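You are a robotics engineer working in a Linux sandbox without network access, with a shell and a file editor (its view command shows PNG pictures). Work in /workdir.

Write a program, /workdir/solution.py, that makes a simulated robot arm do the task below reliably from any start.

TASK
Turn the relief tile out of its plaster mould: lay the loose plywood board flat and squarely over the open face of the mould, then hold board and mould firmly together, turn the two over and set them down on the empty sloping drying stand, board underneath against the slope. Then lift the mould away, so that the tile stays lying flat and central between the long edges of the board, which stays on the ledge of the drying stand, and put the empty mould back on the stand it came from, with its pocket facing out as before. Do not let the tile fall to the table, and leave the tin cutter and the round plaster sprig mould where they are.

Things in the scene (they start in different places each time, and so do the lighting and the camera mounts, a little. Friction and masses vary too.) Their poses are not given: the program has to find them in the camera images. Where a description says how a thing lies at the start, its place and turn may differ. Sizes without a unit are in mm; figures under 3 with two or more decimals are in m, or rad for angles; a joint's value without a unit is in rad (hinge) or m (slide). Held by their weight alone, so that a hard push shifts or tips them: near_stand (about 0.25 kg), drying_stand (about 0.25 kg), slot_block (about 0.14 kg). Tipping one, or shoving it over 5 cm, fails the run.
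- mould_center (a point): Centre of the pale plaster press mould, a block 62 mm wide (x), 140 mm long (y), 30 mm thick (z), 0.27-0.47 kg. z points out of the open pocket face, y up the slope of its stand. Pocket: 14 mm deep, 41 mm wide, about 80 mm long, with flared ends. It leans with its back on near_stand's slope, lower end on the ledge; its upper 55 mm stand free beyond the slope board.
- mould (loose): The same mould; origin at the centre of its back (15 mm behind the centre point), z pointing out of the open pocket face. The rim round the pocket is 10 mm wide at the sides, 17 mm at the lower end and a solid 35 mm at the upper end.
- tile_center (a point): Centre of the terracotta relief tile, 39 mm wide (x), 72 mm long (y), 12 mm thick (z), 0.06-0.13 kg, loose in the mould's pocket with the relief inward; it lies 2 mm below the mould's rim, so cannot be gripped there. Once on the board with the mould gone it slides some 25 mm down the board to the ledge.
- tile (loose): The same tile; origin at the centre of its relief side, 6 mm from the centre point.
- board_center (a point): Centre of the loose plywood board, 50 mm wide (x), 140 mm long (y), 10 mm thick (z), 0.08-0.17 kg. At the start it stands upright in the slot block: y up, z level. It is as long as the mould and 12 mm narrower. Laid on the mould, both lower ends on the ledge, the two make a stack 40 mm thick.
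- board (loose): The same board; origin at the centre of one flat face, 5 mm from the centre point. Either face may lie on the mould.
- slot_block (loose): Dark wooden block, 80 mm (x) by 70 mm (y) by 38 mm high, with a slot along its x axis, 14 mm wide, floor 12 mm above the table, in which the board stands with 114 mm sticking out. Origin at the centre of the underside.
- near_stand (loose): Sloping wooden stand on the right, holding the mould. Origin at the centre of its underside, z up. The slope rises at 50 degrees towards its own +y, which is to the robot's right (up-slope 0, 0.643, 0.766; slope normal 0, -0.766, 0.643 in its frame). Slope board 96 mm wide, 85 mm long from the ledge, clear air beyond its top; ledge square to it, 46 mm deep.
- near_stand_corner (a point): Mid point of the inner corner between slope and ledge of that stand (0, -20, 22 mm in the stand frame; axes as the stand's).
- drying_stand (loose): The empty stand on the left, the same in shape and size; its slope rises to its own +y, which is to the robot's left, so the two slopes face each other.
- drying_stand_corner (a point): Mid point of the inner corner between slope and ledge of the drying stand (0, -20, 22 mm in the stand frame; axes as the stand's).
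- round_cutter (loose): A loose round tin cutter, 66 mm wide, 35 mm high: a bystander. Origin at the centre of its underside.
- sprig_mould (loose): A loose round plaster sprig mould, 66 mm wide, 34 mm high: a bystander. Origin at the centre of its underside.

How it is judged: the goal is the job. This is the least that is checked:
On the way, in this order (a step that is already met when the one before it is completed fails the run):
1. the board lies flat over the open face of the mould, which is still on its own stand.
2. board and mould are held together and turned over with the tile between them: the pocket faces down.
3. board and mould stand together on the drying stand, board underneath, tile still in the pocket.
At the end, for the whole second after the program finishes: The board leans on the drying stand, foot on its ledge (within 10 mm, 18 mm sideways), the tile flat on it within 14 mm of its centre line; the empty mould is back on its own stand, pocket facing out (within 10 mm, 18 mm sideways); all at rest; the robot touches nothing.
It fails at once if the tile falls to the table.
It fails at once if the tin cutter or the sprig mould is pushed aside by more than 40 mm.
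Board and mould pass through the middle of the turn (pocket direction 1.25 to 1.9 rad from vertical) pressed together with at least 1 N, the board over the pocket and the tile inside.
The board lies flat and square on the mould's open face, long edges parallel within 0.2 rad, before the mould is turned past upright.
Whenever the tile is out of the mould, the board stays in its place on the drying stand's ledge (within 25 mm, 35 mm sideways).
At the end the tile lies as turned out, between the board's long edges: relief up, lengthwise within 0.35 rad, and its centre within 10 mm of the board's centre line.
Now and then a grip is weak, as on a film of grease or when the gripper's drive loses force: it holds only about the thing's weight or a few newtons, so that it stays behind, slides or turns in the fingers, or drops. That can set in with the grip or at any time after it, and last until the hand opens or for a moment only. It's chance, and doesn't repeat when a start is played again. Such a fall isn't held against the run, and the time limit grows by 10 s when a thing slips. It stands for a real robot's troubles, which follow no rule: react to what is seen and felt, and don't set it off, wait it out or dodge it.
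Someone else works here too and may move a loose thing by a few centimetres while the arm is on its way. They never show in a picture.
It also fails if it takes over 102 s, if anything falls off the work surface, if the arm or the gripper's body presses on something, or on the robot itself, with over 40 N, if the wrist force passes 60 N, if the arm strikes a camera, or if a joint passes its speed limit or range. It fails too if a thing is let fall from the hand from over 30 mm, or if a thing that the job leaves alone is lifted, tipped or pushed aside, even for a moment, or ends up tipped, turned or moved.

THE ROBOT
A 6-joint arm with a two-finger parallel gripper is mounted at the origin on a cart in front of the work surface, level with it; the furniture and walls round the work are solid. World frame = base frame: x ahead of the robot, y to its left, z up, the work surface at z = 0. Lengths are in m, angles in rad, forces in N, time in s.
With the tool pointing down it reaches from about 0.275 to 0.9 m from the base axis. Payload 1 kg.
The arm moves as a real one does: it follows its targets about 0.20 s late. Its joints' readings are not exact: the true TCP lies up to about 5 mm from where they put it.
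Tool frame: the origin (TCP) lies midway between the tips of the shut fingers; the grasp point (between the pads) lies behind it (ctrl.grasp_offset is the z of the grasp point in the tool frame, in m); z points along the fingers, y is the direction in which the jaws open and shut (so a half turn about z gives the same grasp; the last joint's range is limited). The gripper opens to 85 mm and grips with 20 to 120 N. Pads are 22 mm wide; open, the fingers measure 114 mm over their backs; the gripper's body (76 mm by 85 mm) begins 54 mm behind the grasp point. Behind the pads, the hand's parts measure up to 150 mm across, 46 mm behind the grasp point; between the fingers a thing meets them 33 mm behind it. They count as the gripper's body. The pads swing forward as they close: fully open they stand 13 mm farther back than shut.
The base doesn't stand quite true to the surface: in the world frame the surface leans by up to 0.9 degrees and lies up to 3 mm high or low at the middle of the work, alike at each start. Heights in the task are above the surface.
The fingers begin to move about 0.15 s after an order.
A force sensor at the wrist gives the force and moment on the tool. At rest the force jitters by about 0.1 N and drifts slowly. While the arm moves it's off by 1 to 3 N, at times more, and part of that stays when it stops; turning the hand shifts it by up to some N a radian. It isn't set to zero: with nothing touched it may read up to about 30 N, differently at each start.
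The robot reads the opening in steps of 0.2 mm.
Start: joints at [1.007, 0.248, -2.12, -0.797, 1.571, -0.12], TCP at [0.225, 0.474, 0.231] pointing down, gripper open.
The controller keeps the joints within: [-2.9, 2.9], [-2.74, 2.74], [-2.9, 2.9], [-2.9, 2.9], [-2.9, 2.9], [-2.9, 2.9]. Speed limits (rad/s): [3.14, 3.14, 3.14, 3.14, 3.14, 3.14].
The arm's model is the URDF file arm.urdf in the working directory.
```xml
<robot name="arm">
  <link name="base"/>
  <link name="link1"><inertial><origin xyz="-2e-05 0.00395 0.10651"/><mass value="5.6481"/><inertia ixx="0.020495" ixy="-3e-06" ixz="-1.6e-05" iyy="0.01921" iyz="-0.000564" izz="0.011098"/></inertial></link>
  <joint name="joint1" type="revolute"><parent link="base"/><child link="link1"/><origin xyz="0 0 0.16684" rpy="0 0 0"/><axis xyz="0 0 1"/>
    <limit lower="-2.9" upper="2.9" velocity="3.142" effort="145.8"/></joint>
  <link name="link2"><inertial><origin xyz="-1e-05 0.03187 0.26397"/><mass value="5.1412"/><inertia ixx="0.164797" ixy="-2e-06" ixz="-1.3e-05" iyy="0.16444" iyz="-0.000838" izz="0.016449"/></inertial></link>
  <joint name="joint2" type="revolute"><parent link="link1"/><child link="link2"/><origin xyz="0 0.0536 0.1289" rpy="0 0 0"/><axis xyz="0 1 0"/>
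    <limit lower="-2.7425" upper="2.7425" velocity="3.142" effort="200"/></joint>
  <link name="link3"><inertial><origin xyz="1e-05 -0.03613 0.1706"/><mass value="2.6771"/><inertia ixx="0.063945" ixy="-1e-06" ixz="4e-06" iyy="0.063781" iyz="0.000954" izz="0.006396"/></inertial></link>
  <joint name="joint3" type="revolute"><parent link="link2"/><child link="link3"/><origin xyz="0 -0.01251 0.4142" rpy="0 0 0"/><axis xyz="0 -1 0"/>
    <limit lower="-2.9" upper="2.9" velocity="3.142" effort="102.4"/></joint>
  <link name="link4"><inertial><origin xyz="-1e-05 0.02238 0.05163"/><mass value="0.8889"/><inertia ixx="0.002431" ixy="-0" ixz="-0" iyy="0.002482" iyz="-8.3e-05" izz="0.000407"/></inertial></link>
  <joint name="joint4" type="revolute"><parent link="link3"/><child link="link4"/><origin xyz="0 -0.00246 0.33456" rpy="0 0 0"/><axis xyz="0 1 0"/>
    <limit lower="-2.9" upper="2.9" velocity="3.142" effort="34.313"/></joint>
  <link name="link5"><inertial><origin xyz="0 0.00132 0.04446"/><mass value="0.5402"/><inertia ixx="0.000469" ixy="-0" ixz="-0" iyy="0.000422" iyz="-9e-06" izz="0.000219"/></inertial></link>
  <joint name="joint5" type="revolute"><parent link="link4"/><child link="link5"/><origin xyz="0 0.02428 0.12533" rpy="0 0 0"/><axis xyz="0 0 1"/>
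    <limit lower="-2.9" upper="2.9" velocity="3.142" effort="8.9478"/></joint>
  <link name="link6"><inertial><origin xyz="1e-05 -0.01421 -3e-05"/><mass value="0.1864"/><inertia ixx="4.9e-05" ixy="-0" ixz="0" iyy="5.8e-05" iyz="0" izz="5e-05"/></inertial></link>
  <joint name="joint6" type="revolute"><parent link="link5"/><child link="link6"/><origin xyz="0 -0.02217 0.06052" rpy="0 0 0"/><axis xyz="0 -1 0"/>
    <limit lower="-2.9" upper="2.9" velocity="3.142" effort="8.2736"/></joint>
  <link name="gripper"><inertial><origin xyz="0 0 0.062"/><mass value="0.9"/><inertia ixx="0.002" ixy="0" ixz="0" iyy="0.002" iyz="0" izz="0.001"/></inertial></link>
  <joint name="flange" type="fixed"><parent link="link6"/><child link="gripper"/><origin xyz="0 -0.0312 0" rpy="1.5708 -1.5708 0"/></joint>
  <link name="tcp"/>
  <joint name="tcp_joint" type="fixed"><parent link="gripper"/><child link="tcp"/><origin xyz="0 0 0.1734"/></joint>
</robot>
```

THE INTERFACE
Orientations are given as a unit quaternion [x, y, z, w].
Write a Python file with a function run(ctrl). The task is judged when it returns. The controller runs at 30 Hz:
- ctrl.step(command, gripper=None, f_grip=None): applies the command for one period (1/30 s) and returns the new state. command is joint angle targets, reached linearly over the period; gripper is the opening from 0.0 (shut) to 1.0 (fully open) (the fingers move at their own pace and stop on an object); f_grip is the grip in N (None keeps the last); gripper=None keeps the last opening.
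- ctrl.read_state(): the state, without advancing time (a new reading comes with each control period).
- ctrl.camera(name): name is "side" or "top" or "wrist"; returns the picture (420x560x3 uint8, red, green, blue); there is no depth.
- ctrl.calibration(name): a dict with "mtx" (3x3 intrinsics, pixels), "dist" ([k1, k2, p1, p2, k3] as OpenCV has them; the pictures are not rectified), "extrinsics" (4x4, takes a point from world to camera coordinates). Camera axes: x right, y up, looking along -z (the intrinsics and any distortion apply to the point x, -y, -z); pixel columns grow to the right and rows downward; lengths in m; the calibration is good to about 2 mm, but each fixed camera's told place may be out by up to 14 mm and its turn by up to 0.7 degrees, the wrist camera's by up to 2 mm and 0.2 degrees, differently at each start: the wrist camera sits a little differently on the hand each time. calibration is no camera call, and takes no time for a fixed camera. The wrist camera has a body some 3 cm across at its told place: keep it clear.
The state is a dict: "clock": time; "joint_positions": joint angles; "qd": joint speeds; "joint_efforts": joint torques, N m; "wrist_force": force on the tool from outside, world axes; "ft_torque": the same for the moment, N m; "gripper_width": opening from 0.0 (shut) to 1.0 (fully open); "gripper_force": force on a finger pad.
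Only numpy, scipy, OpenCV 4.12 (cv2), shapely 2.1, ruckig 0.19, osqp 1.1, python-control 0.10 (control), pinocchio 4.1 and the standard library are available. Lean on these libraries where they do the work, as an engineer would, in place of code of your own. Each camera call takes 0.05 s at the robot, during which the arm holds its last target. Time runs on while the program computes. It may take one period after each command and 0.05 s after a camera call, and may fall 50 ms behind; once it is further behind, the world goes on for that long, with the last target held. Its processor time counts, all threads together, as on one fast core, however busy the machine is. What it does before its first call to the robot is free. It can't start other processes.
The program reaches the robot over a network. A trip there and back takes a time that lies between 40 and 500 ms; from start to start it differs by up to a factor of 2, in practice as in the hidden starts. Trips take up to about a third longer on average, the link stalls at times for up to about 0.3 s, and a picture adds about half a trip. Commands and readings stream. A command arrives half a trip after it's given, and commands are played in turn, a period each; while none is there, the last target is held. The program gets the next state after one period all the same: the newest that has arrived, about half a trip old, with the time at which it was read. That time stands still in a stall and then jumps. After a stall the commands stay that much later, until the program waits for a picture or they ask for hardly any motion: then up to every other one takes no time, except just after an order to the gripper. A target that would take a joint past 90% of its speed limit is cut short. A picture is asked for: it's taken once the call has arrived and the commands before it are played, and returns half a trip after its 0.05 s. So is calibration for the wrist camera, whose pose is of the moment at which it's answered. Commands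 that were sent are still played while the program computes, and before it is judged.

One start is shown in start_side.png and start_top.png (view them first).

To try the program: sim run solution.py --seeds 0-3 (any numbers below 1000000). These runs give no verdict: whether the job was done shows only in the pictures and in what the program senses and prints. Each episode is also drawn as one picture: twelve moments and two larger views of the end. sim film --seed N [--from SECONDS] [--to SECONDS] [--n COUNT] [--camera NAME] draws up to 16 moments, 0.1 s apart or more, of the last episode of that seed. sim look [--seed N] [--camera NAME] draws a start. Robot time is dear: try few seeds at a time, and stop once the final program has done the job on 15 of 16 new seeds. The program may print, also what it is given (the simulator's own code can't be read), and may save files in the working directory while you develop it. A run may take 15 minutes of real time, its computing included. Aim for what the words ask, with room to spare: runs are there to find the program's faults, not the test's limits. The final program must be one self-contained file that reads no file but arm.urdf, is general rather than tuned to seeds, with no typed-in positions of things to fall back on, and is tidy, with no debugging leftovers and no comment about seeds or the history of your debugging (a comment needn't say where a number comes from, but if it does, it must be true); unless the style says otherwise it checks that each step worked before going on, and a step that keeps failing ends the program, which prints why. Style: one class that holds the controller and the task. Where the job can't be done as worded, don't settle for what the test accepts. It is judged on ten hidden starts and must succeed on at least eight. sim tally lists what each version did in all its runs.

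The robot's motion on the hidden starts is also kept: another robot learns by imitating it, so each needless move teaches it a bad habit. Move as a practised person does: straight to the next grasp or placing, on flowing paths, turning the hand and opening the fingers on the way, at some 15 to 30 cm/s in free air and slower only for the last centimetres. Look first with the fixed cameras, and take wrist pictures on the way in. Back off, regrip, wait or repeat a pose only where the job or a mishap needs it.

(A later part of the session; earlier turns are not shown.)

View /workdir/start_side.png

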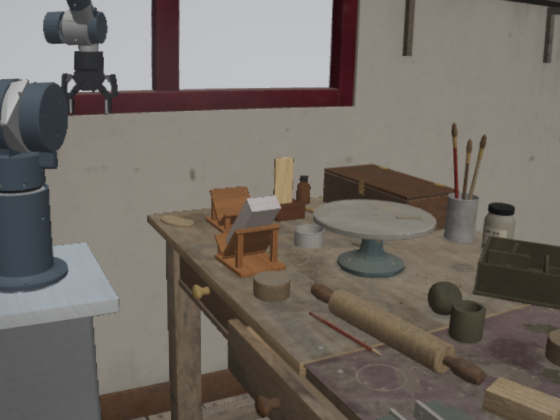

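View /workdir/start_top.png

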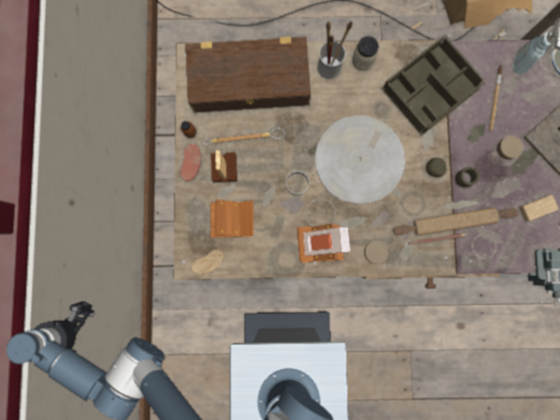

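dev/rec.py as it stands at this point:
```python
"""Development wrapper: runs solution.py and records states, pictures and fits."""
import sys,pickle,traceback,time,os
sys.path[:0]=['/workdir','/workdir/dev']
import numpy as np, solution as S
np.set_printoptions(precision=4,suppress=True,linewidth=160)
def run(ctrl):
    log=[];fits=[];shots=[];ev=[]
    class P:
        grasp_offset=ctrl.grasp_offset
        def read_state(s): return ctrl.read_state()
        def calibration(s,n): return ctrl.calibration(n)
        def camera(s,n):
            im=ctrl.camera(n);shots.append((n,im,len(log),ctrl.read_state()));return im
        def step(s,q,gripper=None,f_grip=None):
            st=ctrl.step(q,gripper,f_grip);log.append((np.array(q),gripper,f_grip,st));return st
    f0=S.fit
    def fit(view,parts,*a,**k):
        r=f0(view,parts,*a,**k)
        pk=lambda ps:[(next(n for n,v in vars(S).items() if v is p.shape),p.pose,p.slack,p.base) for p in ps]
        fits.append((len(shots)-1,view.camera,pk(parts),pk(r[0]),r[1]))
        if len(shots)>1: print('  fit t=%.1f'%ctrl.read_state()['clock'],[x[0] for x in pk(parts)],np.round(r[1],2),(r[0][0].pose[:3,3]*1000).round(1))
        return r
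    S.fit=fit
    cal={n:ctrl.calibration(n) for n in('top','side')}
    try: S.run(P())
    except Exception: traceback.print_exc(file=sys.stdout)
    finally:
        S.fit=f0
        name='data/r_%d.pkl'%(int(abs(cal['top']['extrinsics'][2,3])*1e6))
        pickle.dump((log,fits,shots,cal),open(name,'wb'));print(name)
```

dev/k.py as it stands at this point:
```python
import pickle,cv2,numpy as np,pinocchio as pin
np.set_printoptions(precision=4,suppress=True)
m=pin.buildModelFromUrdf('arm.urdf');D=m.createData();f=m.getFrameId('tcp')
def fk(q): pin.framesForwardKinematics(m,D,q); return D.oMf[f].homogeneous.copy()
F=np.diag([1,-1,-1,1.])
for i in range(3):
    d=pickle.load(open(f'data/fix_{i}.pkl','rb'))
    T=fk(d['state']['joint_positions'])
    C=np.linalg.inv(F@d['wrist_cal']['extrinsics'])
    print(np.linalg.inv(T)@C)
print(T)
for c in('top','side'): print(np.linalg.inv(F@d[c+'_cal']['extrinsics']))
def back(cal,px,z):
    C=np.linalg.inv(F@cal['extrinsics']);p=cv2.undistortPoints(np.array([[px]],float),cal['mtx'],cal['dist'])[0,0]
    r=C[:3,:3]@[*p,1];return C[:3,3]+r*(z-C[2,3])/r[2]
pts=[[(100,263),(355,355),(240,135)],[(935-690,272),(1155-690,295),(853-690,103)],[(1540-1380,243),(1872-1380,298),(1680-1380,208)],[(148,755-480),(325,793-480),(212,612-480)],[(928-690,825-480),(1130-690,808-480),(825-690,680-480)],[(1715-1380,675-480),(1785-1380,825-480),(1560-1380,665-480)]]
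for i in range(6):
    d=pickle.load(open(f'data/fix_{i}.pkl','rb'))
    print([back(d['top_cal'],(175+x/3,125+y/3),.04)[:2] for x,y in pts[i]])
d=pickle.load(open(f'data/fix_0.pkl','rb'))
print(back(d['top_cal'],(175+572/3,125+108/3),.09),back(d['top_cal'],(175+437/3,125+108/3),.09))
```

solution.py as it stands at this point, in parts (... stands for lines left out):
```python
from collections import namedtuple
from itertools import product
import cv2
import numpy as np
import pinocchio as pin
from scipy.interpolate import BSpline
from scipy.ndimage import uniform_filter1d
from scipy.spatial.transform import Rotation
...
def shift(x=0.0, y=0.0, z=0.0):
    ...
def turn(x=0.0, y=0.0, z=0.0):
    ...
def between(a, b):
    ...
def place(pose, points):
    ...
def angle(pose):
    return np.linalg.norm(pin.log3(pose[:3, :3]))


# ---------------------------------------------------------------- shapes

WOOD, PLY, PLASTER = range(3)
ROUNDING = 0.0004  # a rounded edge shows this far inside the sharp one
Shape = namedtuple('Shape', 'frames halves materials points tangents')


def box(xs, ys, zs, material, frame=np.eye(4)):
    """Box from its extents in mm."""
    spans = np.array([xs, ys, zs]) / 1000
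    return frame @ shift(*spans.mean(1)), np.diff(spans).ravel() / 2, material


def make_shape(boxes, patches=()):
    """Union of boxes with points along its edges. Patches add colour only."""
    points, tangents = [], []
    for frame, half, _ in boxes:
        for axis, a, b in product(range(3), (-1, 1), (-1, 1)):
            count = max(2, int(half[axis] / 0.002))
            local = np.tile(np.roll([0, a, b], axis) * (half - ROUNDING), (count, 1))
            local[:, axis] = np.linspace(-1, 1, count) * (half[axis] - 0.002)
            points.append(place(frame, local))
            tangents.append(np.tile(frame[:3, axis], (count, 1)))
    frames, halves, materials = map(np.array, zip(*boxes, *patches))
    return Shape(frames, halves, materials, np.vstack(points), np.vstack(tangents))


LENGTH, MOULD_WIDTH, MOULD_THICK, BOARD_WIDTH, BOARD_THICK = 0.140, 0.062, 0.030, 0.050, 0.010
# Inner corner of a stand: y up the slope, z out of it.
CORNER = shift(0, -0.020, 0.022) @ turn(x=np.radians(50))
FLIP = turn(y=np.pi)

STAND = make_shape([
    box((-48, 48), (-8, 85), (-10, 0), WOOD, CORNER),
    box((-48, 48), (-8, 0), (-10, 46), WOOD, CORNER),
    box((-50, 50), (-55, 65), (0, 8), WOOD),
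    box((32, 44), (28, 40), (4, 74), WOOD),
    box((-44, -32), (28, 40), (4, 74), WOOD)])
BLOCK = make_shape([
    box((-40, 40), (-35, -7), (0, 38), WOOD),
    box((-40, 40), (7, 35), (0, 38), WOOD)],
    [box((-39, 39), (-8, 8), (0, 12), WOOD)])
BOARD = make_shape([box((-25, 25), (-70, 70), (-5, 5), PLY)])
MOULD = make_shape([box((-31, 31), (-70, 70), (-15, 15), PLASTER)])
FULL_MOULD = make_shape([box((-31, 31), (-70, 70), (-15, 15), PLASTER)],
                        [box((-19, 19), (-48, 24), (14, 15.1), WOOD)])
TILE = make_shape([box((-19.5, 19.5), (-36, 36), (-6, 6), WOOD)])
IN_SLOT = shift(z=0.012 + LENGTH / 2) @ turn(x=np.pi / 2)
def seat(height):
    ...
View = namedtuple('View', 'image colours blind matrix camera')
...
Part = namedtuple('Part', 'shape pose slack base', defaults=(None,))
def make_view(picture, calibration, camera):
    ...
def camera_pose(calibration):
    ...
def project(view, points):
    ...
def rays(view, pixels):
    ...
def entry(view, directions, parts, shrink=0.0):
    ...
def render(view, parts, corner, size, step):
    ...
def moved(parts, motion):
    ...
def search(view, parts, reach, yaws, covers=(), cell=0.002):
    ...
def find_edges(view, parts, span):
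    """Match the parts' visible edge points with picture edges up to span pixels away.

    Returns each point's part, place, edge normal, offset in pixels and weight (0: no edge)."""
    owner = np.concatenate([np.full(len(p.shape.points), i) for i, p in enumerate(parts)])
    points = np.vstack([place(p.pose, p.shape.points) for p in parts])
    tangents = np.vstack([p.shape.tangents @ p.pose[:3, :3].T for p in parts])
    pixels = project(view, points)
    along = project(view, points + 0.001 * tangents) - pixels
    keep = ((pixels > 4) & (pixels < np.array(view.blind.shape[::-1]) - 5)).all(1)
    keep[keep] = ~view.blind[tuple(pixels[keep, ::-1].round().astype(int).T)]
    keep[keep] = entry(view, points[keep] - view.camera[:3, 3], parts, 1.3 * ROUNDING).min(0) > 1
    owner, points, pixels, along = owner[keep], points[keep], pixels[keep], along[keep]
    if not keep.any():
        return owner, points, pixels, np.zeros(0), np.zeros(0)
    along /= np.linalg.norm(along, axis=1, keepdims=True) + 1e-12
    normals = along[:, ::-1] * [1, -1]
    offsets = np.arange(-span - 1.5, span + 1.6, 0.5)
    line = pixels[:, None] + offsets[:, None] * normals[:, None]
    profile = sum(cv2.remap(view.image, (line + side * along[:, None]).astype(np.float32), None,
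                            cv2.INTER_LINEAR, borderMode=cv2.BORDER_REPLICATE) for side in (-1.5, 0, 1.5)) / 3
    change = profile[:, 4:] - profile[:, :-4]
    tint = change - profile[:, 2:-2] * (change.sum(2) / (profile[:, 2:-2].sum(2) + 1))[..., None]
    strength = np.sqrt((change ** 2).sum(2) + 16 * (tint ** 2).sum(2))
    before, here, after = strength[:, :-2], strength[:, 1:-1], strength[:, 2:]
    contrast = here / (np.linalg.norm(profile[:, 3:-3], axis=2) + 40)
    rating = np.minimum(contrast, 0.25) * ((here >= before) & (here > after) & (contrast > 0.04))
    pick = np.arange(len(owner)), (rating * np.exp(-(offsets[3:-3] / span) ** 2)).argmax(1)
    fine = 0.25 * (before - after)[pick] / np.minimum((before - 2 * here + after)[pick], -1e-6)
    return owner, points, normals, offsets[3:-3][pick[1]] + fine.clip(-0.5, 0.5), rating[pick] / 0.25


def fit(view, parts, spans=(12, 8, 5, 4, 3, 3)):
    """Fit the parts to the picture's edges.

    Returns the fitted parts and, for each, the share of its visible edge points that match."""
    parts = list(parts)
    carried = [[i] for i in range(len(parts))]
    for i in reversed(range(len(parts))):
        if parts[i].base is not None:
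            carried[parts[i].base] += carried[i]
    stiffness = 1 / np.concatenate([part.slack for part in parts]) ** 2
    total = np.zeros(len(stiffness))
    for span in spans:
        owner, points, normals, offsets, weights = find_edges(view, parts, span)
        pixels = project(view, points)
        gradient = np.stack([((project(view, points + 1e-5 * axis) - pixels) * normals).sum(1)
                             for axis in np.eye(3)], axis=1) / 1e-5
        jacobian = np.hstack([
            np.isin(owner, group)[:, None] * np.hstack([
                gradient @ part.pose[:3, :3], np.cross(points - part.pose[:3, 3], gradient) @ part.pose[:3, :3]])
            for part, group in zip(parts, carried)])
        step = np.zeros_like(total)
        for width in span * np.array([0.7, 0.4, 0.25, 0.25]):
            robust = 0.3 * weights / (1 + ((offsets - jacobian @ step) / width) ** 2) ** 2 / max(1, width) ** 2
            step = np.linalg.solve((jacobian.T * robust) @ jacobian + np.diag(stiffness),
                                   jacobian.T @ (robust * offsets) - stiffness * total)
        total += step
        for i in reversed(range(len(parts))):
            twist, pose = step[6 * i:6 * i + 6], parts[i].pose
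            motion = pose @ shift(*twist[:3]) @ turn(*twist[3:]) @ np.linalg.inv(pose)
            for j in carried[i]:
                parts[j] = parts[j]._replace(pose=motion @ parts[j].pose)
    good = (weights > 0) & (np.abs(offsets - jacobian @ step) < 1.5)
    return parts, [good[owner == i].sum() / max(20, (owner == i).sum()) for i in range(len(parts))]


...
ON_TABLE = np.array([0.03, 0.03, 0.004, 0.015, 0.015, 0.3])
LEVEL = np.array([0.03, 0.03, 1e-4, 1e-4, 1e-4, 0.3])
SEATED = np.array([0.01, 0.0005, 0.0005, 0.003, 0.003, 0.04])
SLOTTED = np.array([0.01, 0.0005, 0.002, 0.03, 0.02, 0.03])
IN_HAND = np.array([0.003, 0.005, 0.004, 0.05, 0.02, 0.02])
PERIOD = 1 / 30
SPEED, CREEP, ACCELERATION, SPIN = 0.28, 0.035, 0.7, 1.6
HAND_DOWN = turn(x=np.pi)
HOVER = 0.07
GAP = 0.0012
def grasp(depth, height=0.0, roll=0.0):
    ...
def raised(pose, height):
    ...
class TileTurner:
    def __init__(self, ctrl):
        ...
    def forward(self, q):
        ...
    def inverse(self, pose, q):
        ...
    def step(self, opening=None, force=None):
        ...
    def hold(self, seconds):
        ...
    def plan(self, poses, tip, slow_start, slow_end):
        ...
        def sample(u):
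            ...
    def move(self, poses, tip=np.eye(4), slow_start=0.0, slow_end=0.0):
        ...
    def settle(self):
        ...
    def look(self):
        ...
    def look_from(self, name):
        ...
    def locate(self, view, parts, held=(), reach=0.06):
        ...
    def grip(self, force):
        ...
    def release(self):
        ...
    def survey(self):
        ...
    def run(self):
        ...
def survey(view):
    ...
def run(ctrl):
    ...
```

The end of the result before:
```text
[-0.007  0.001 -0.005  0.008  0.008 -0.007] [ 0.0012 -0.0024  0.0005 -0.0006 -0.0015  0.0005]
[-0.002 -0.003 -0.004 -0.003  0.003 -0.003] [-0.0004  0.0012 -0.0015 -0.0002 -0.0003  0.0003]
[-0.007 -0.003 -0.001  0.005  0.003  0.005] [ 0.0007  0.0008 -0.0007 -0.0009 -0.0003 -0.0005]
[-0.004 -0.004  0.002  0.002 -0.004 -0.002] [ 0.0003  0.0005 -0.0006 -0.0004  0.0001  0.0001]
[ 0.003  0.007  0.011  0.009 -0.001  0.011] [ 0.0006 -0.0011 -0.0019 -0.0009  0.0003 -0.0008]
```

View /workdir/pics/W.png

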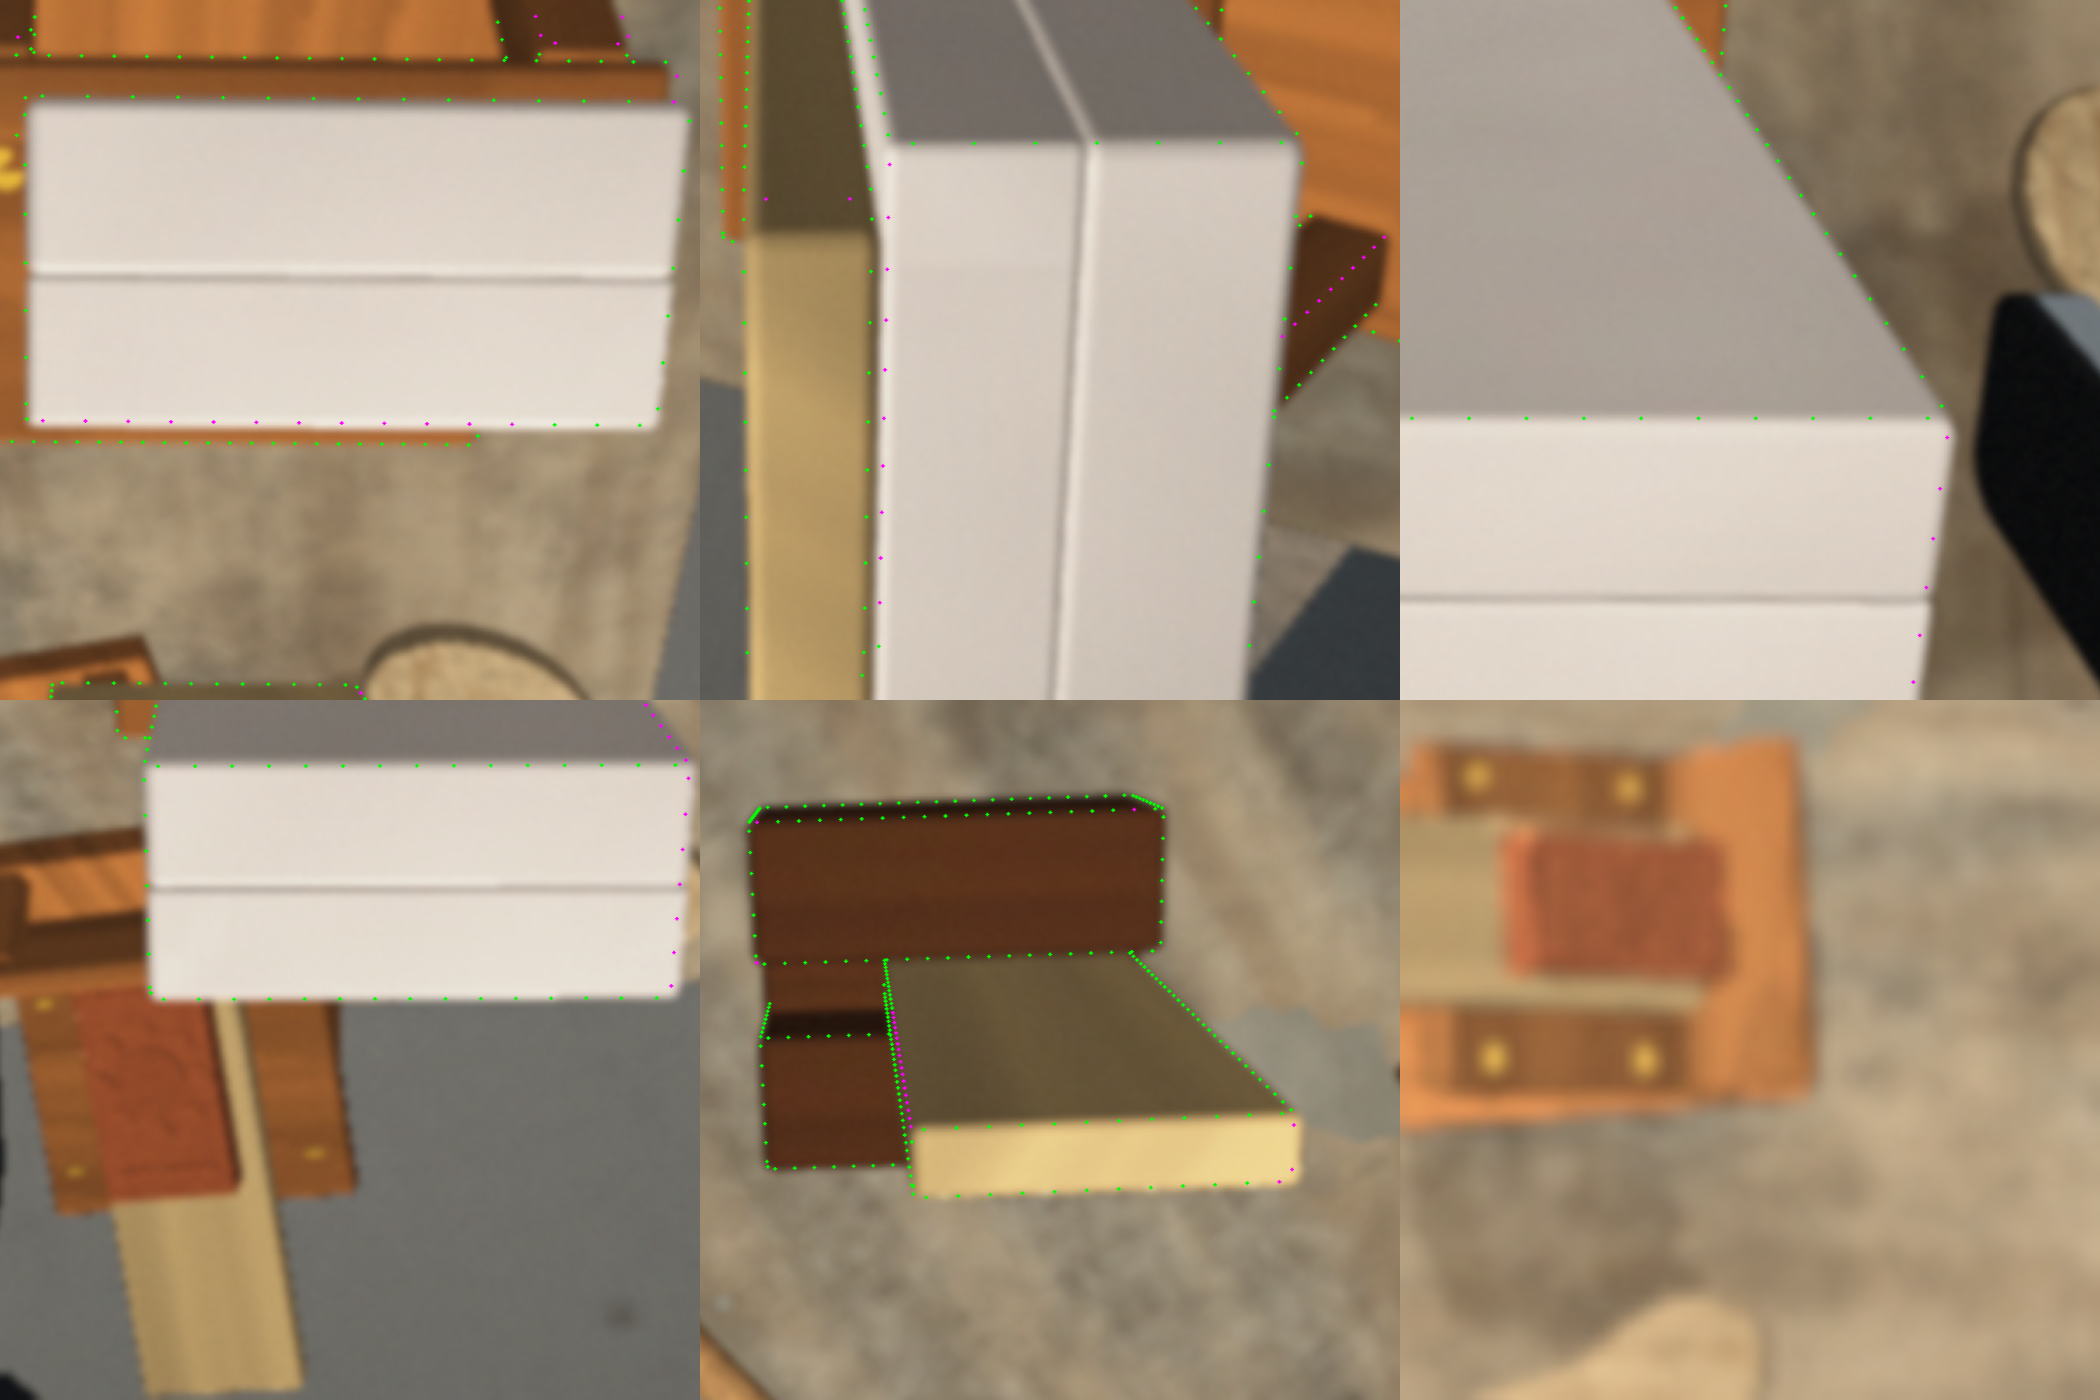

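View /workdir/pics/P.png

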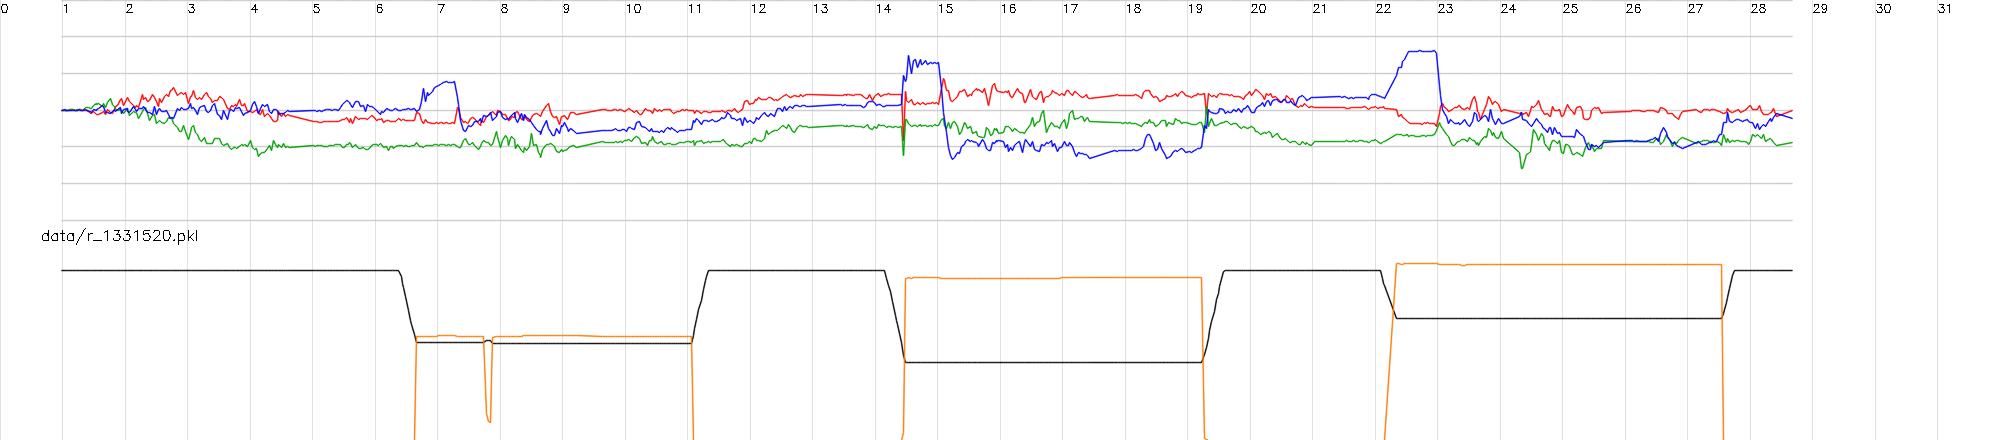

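```bash
cd /workdir; python - <<'E'
s=open('dev/vision.py').read()
s=s.replace("ROUNDING = 0.0004  # a rounded edge shows this far inside the sharp one\n","")
s=s.replace('''def make_shape(boxes, patches=()):
    """Union of boxes with points along its edges. Patches add colour only."""''','''def make_shape(boxes, patches=(), inset=0.00015):
    """Union of boxes, with points along its edges.

    Patches add colour but no edges. Rounded edges show `inset` inside the sharp ones."""''')
s=s.replace("(half - ROUNDING)","(half - inset)").replace("1.3 * ROUNDING","0.00055")
s=s.replace("count = max(2, int(half[axis] / 0.002))","count = max(4, int(half[axis] / 0.002))")
s=s.replace("np.linspace(-1, 1, count) * (half[axis] - 0.002)","np.linspace(-1, 1, count) * (half[axis] - 0.0015)")
s=s.replace("np.tile(frame[:3, axis], (count, 1))","np.tile(frame[:3, axis] * 2 * half[axis] / count, (count, 1))")
s=s.replace("box((-44, -32), (28, 40), (4, 74), WOOD)])","box((-44, -32), (28, 40), (4, 74), WOOD)], inset=0.0004)")
s=s.replace("project(view, points + 0.001 * tangents)","project(view, points + tangents)")
s=s.replace("    along /= np.linalg.norm(along, axis=1, keepdims=True) + 1e-12\n","    spacing = np.linalg.norm(along, axis=1) + 1e-12\n    along /= spacing[:, None]\n")
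s=s.replace("    return owner, points, normals, offsets[3:-3][pick[1]] + fine.clip(-0.5, 0.5), rating[pick] / 0.25","    weights = rating[pick] / 0.25 * np.clip(spacing / 6, 0.3, 2)\n    return owner, points, normals, offsets[3:-3][pick[1]] + fine.clip(-0.5, 0.5), weights")
s=s.replace("spans=(12, 8, 5, 4, 3, 3)","spans=(18, 14, 10, 6, 4, 3, 3)").replace("np.array([0.7, 0.4, 0.25, 0.25])","np.array([0.8, 0.5, 0.35])")
open('dev/vision.py','w').write(s)
E
cat dev/vision.py dev/task.py > solution.py
cat > dev/refit.py <<'E'
import sys;sys.path.insert(0,'.')
import pickle,solution as V
from solution import *
np.set_printoptions(precision=2,suppress=True,linewidth=150)
for fn in sys.argv[1:]:
  log,fits,shots,cal=pickle.load(open(fn,'rb'))
  cal['wrist']=pickle.load(open('data/fix_0.pkl','rb'))['wrist_cal']
  for f in fits:
    if shots[f[0]][0]!='wrist': continue
    v=make_view(shots[f[0]][1],cal['wrist'],f[1])
    p,q=fit(v,[Part(getattr(V,a),b,c,d) for a,b,c,d in f[2]])
    print(f[0],[x[0] for x in f[2]],np.array(f[4]),np.array(q),[(a.pose-b[1])[:3,3]*1000 for a,b in zip(p,f[3])],between(p[-2].pose,p[-1].pose)[:3,3]*1000)
E
python dev/refit.py data/r_1331520.pkl; sim run dev/rec.py --seeds 1-6 | grep -v '^     \['
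```

```text
1 ['BLOCK', 'BOARD'] [0.98 0.83] [0.98 0.81] [array([ 0.14,  0.31, -1.86]), array([ 0.13,  0.84, -1.86])] [11.24  0.26 82.06]
2 ['STAND', 'FULL_MOULD', 'BOARD'] [0.87 0.74 0.93] [0.86 0.99 0.86] [array([ 0.22,  0.05, -0.1 ]), array([ 2.3 , -0.19,  0.04]), array([ 0.13,  1.54, -0.37])] [-5.02 43.85 68.6 ]
3 ['STAND', 'MOULD', 'BOARD'] [0.77 0.86 0.94] [0.83 0.72 1.  ] [array([ 0.15, -0.05,  0.09]), array([-0.16,  0.18,  0.3 ]), array([-2.91,  0.26,  0.07])] [ 1.32  0.09 19.92]
4 ['STAND', 'MOULD', 'BOARD'] [0.82 0.71 0.9 ] [0.91 0.71 0.99] [array([0.11, 0.11, 0.4 ]), array([-0.73, -1.48, -1.16]), array([-2.27, -1.47, -1.26])] [ 0.96  0.05 19.79]
5 ['STAND', 'BOARD', 'MOULD'] [0.73 0.   0.95] [0.79 0.   1.  ] [array([ 0.38,  0.9 , -1.12]), array([ 0.31,  0.6 , -1.05]), array([-0.07,  0.1 , -0.81])] [ -2.07   0.03 -20.25]
6 ['STAND', 'MOULD'] [0.89 0.99] [0.88 0.93] [array([-0.02,  0.04, -0.04]), array([0.2 , 0.19, 0.14])] [ -1.17  14.92 154.94]
7 ['STAND', 'MOULD'] [0.86 0.77] [0.87 0.97] [array([ 0.02,  0.21, -0.24]), array([-0.26,  0.22, -0.14])] [-0.41 13.78 85.03]
seed 1: ran (30.05 s, 0.75 s of it while the program computed)
  peaks (forces smoothed over 0.04 s; joint_speed as a share of its limit): {'wrist_N': 6.47, 'joint_speed': 0.51}
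  printed:
    survey 0.46 [0.99 1.  ] [ 0.443 -0.109  0.   ] -3.12
    survey 0.87 [0.87] [ 0.472  0.085 -0.   ] 0.17
    survey 0.64 [0.84 0.9 ] [ 0.632  0.163 -0.   ] 2.59
      fit t=4.9 ['BLOCK', 'BOARD'] [0.82 0.96] [645.6 141.4   0.7]
    grip 17 48.742622950819666 51.89250290393829
      fit t=9.8 ['STAND', 'FULL_MOULD', 'BOARD'] [0.92 0.96 0.97] [ 452.7 -129.2    1.3]
    in hand [[ 0.0022  0.0002 -1.      0.0079]
      fit t=13.4 ['STAND', 'MOULD', 'BOARD'] [0.73 0.76 1.  ] [ 452.8 -131.2    2. ]
    board on mould [[ 1.     -0.0003  0.      0.0004]
    grip 18 38.930796252927394 80.98553538322449
      fit t=17.6 ['STAND', 'MOULD', 'BOARD'] [0.92 0.84 1.  ] [485.4  65.3   2.3]
    in hand [[-1.      0.0009 -0.0035 -0.0008]
      fit t=21.1 ['STAND', 'BOARD', 'MOULD'] [0.79 0.   1.  ] [486.4  67.2   0.7]
    board on mould [[ 1.      0.0016  0.0002  0.0022]
    grip 14 60.928278688524586 88.3697497844696
      fit t=25.2 ['STAND', 'MOULD'] [0.96 0.99] [ 453.2 -128.1    2.4]
    in hand [[ 0.0005 -0.0028 -1.     -0.0009]
      fit t=28.0 ['STAND', 'MOULD'] [0.84 0.97] [ 452.6 -129.5    3.1]
    data/r_1334220.pkl
seed 2: ran (30.92 s, 0.69 s of it while the program computed)
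  peaks (forces smoothed over 0.04 s; joint_speed as a share of its limit): {'wrist_N': 8.48, 'joint_speed': 0.51}; upsets: ['drying_stand was moved 19 mm at 5.7 s']
  printed:
    survey 0.63 [0.83 0.99] [ 0.468 -0.141  0.   ] 3.0
    survey 0.86 [0.8] [ 0.531  0.166 -0.   ] -0.2
    survey 0.65 [0.84 0.97] [ 0.56   0.033 -0.   ] 3.05
      fit t=4.7 ['BLOCK', 'BOARD'] [0.96 0.77] [549.8  27.8  -1.7]
    grip 18 48.742622950819666 51.950236558914185
      fit t=9.2 ['STAND', 'FULL_MOULD', 'BOARD'] [0.86 0.99 0.95] [ 455.8 -145.3    2.8]
    in hand [[ 0.0003  0.0065 -1.      0.0077]
      fit t=12.9 ['STAND', 'MOULD', 'BOARD'] [0.89 0.73 0.99] [ 456.4 -148.4    0.3]
    board on mould [[ 1.     -0.0034 -0.0003 -0.0007]
    grip 20 38.930796252927394 81.26153469085693
      fit t=17.4 ['STAND', 'MOULD', 'BOARD'] [0.93 0.82 0.99] [538.3 147.3   4.3]
    in hand [[-1.      0.0067 -0.004  -0.0022]
      fit t=21.3 ['STAND', 'BOARD', 'MOULD'] [0.75 0.   0.99] [538.2 150.8   0.9]
    board on mould [[ 1.      0.004  -0.0002  0.0028]
    grip 15 60.928278688524586 87.86293387413025
      fit t=25.8 ['STAND', 'MOULD'] [0.94 1.  ] [ 454.9 -145.5    2.1]
    in hand [[ 0.004  -0.0051 -1.     -0.0014]
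      fit t=28.8 ['STAND', 'MOULD'] [0.79 0.99] [ 454.7 -146.3    2.5]
    data/r_1359910.pkl
seed 3: ran (28.72 s, 0.44 s of it while the program computed)
  peaks (forces smoothed over 0.04 s; joint_speed as a share of its limit): {'wrist_N': 7.88, 'joint_speed': 0.51}; upsets: ['drying_stand was moved 25 mm at 2.2 s']
  printed:
    survey 0.58 [0.98 0.98] [0.449 0.005 0.   ] -3.11
    survey 0.85 [0.86] [ 0.487  0.167 -0.   ] -0.18
    survey 0.71 [0.89 0.86] [ 0.623  0.105 -0.   ] -2.45
      fit t=4.0 ['BLOCK', 'BOARD'] [0.98 0.94] [624.9 113.4   1. ]
    grip 17 48.900878220140505 51.997098326683044
      fit t=8.4 ['STAND', 'FULL_MOULD', 'BOARD'] [0.83 0.94 0.91] [448.6  12.7   2.5]
    in hand [[-0.0065 -0.002  -1.      0.0072]
      fit t=12.1 ['STAND', 'MOULD', 'BOARD'] [0.85 0.72 1.  ] [451.5  11.2   1.5]
    board on mould [[ 1.     -0.0047  0.0001  0.0002]
    grip 19 38.930796252927394 80.9086525440216
      fit t=16.2 ['STAND', 'MOULD', 'BOARD'] [0.77 0.67 1.  ] [479.3 195.8   4.1]
    in hand [[-0.9999  0.0079 -0.0066 -0.0017]
      fit t=19.8 ['STAND', 'BOARD', 'MOULD'] [0.79 0.   1.  ] [478.1 196.7   2.5]
    board on mould [[ 1.      0.0025 -0.      0.003 ]
    grip 14 60.928278688524586 87.78423339128494
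      fit t=23.9 ['STAND', 'MOULD'] [0.81 0.8 ] [449.   12.3   2.1]
    in hand [[ 0.0065 -0.0031 -1.     -0.0015]
      fit t=26.7 ['STAND', 'MOULD'] [0.82 0.99] [449.2  11.    2.8]
    data/r_1360653.pkl
seed 4: ran (29.9 s, 0.57 s of it while the program computed)
  peaks (forces smoothed over 0.04 s; joint_speed as a share of its limit): {'wrist_N': 8.38, 'joint_speed': 0.51}
  printed:
    survey 0.5 [0.95 1.  ] [ 0.453 -0.095  0.   ] 2.99
    survey 0.84 [0.93] [ 0.444  0.083 -0.   ] -0.14
    survey 0.7 [0.84 0.82] [ 0.587  0.179 -0.   ] -2.84
      fit t=4.6 ['BLOCK', 'BOARD'] [0.89 0.96] [594.6 170.4  -0.2]
    grip 17 48.900878220140505 51.771517395973206
      fit t=9.3 ['STAND', 'FULL_MOULD', 'BOARD'] [0.97 0.98 0.88] [ 463.1 -105.6    0. ]
    in hand [[-0.0014  0.0017 -1.      0.0071]
      fit t=13.1 ['STAND', 'MOULD', 'BOARD'] [0.84 0.72 0.99] [ 465.3 -107.2   -0.4]
    board on mould [[ 1.     -0.0016  0.0001 -0.0005]
    grip 19 38.930796252927394 81.43063187599182
      fit t=17.2 ['STAND', 'MOULD', 'BOARD'] [0.93 0.76 0.96] [456.3  71.9   1.9]
    in hand [[-1.      0.0035 -0.0062 -0.0009]
      fit t=20.9 ['STAND', 'BOARD', 'MOULD'] [0.78 0.   0.99] [455.   73.5   0.1]
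    board on mould [[ 1.      0.0029  0.0001  0.0023]
    grip 15 60.928278688524586 88.01542103290558
      fit t=25.0 ['STAND', 'MOULD'] [0.89 0.93] [ 463.9 -106.8    0.6]
    in hand [[ 0.0087  0.0001 -1.     -0.0008]
      fit t=27.8 ['STAND', 'MOULD'] [0.86 0.99] [ 463.4 -107.4    0.7]
    data/r_1312753.pkl
seed 5: ran (28.0 s, 0.55 s of it while the program computed)
  peaks (forces smoothed over 0.04 s; joint_speed as a share of its limit): {'wrist_N': 9.11, 'joint_speed': 0.51}
  printed:
    survey 0.44 [0.98 1.  ] [ 0.427 -0.065  0.   ] 3.02
    survey 0.85 [0.8] [ 0.572 -0.009 -0.   ] -0.19
    survey 0.6 [0.61 0.75] [0.588 0.146 0.   ] 2.74
      fit t=4.5 ['BLOCK', 'BOARD'] [0.97 0.96] [586.9 139.4  -0.5]
    grip 15 48.900878220140505 51.953898668289185
      fit t=8.8 ['STAND', 'FULL_MOULD', 'BOARD'] [0.86 0.96 0.89] [426.5 -70.3   0.1]
    in hand [[ 0.0012 -0.001  -1.      0.0078]
      fit t=12.4 ['STAND', 'MOULD', 'BOARD'] [0.89 0.85 0.99] [430.8 -71.4  -0.4]
    board on mould [[ 1.      0.0027  0.0002 -0.0023]
    grip 17 38.930796252927394 81.00521564483643
      fit t=16.3 ['STAND', 'MOULD', 'BOARD'] [0.91 0.87 0.97] [577.3 -15.8   3.7]
    in hand [[-1.      0.0082 -0.0043 -0.0025]
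      fit t=19.7 ['STAND', 'BOARD', 'MOULD'] [0.78 0.   0.99] [573.7 -13.4   2.1]
    board on mould [[ 1.      0.002   0.0001  0.0043]
    grip 13 60.928278688524586 88.170265853405
      fit t=23.5 ['STAND', 'MOULD'] [0.94 0.87] [425.3 -69.8  -0.5]
    in hand [[ 0.0085 -0.0007 -1.     -0.001 ]
      fit t=26.2 ['STAND', 'MOULD'] [0.88 0.96] [425.7 -70.4   0.4]
    data/r_1344934.pkl
seed 6: ran (33.1 s, 0.51 s of it while the program computed)
  peaks (forces smoothed over 0.04 s; joint_speed as a share of its limit): {'wrist_N': 8.92, 'joint_speed': 0.51}
  printed:
    survey 0.37 [0.97 0.97] [ 0.42  -0.077  0.   ] 3.1
    survey 0.62 [0.77] [0.536 0.172 0.   ] -0.08
    survey 0.31 [0.4  0.51] [ 0.732  0.26  -0.   ] -1.94
      fit t=4.3 ['BLOCK', 'BOARD'] [0.26 0.21] [729.  265.9   0.4]
    grip 59 0.0 0.0
      fit t=11.3 ['STAND', 'FULL_MOULD', 'BOARD'] [0.86 0.96 0.07] [419.3 -77.2   2.1]
    in hand [[ 0.0002 -0.0268 -0.9996  0.0053]
      fit t=15.3 ['STAND', 'MOULD', 'BOARD'] [0.83 0.57 0.27] [434.7 -95.    2.9]
    board on mould [[ 1.     -0.002  -0.0001  0.001 ]
    grip 20 28.960714285714285 80.60137510299683
      fit t=20.1 ['STAND', 'MOULD', 'BOARD'] [0.86 0.9  0.54] [548.  178.5   5.6]
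    in hand [[-1.     -0.0013 -0.0029 -0.0003]
      fit t=23.6 ['STAND', 'BOARD', 'MOULD'] [0.39 0.   0.94] [548.2 188.2  -2.4]
    board on mould [[ 0.9997 -0.0229 -0.0001  0.0014]
    grip 14 60.928278688524586 87.11944207549095
      fit t=28.1 ['STAND', 'MOULD'] [0.87 0.94] [433.  -88.3   2.4]
    in hand [[ 0.018  -0.0018 -0.9998 -0.0013]
      fit t=31.1 ['STAND', 'MOULD'] [0.83 0.97] [433.1 -89.5   3.1]
    data/r_1354856.pkl
seed 1 drawn, picture: /workdir/pics/film_14_1.png
seed 2 drawn, picture: /workdir/pics/film_14_2.png
seed 3 drawn, picture: /workdir/pics/film_14_3.png
seed 4 drawn, picture: /workdir/pics/film_14_4.png
seed 5 drawn, picture: /workdir/pics/film_14_5.png
seed 6 drawn, picture: /workdir/pics/film_14_6.png
6 run
```

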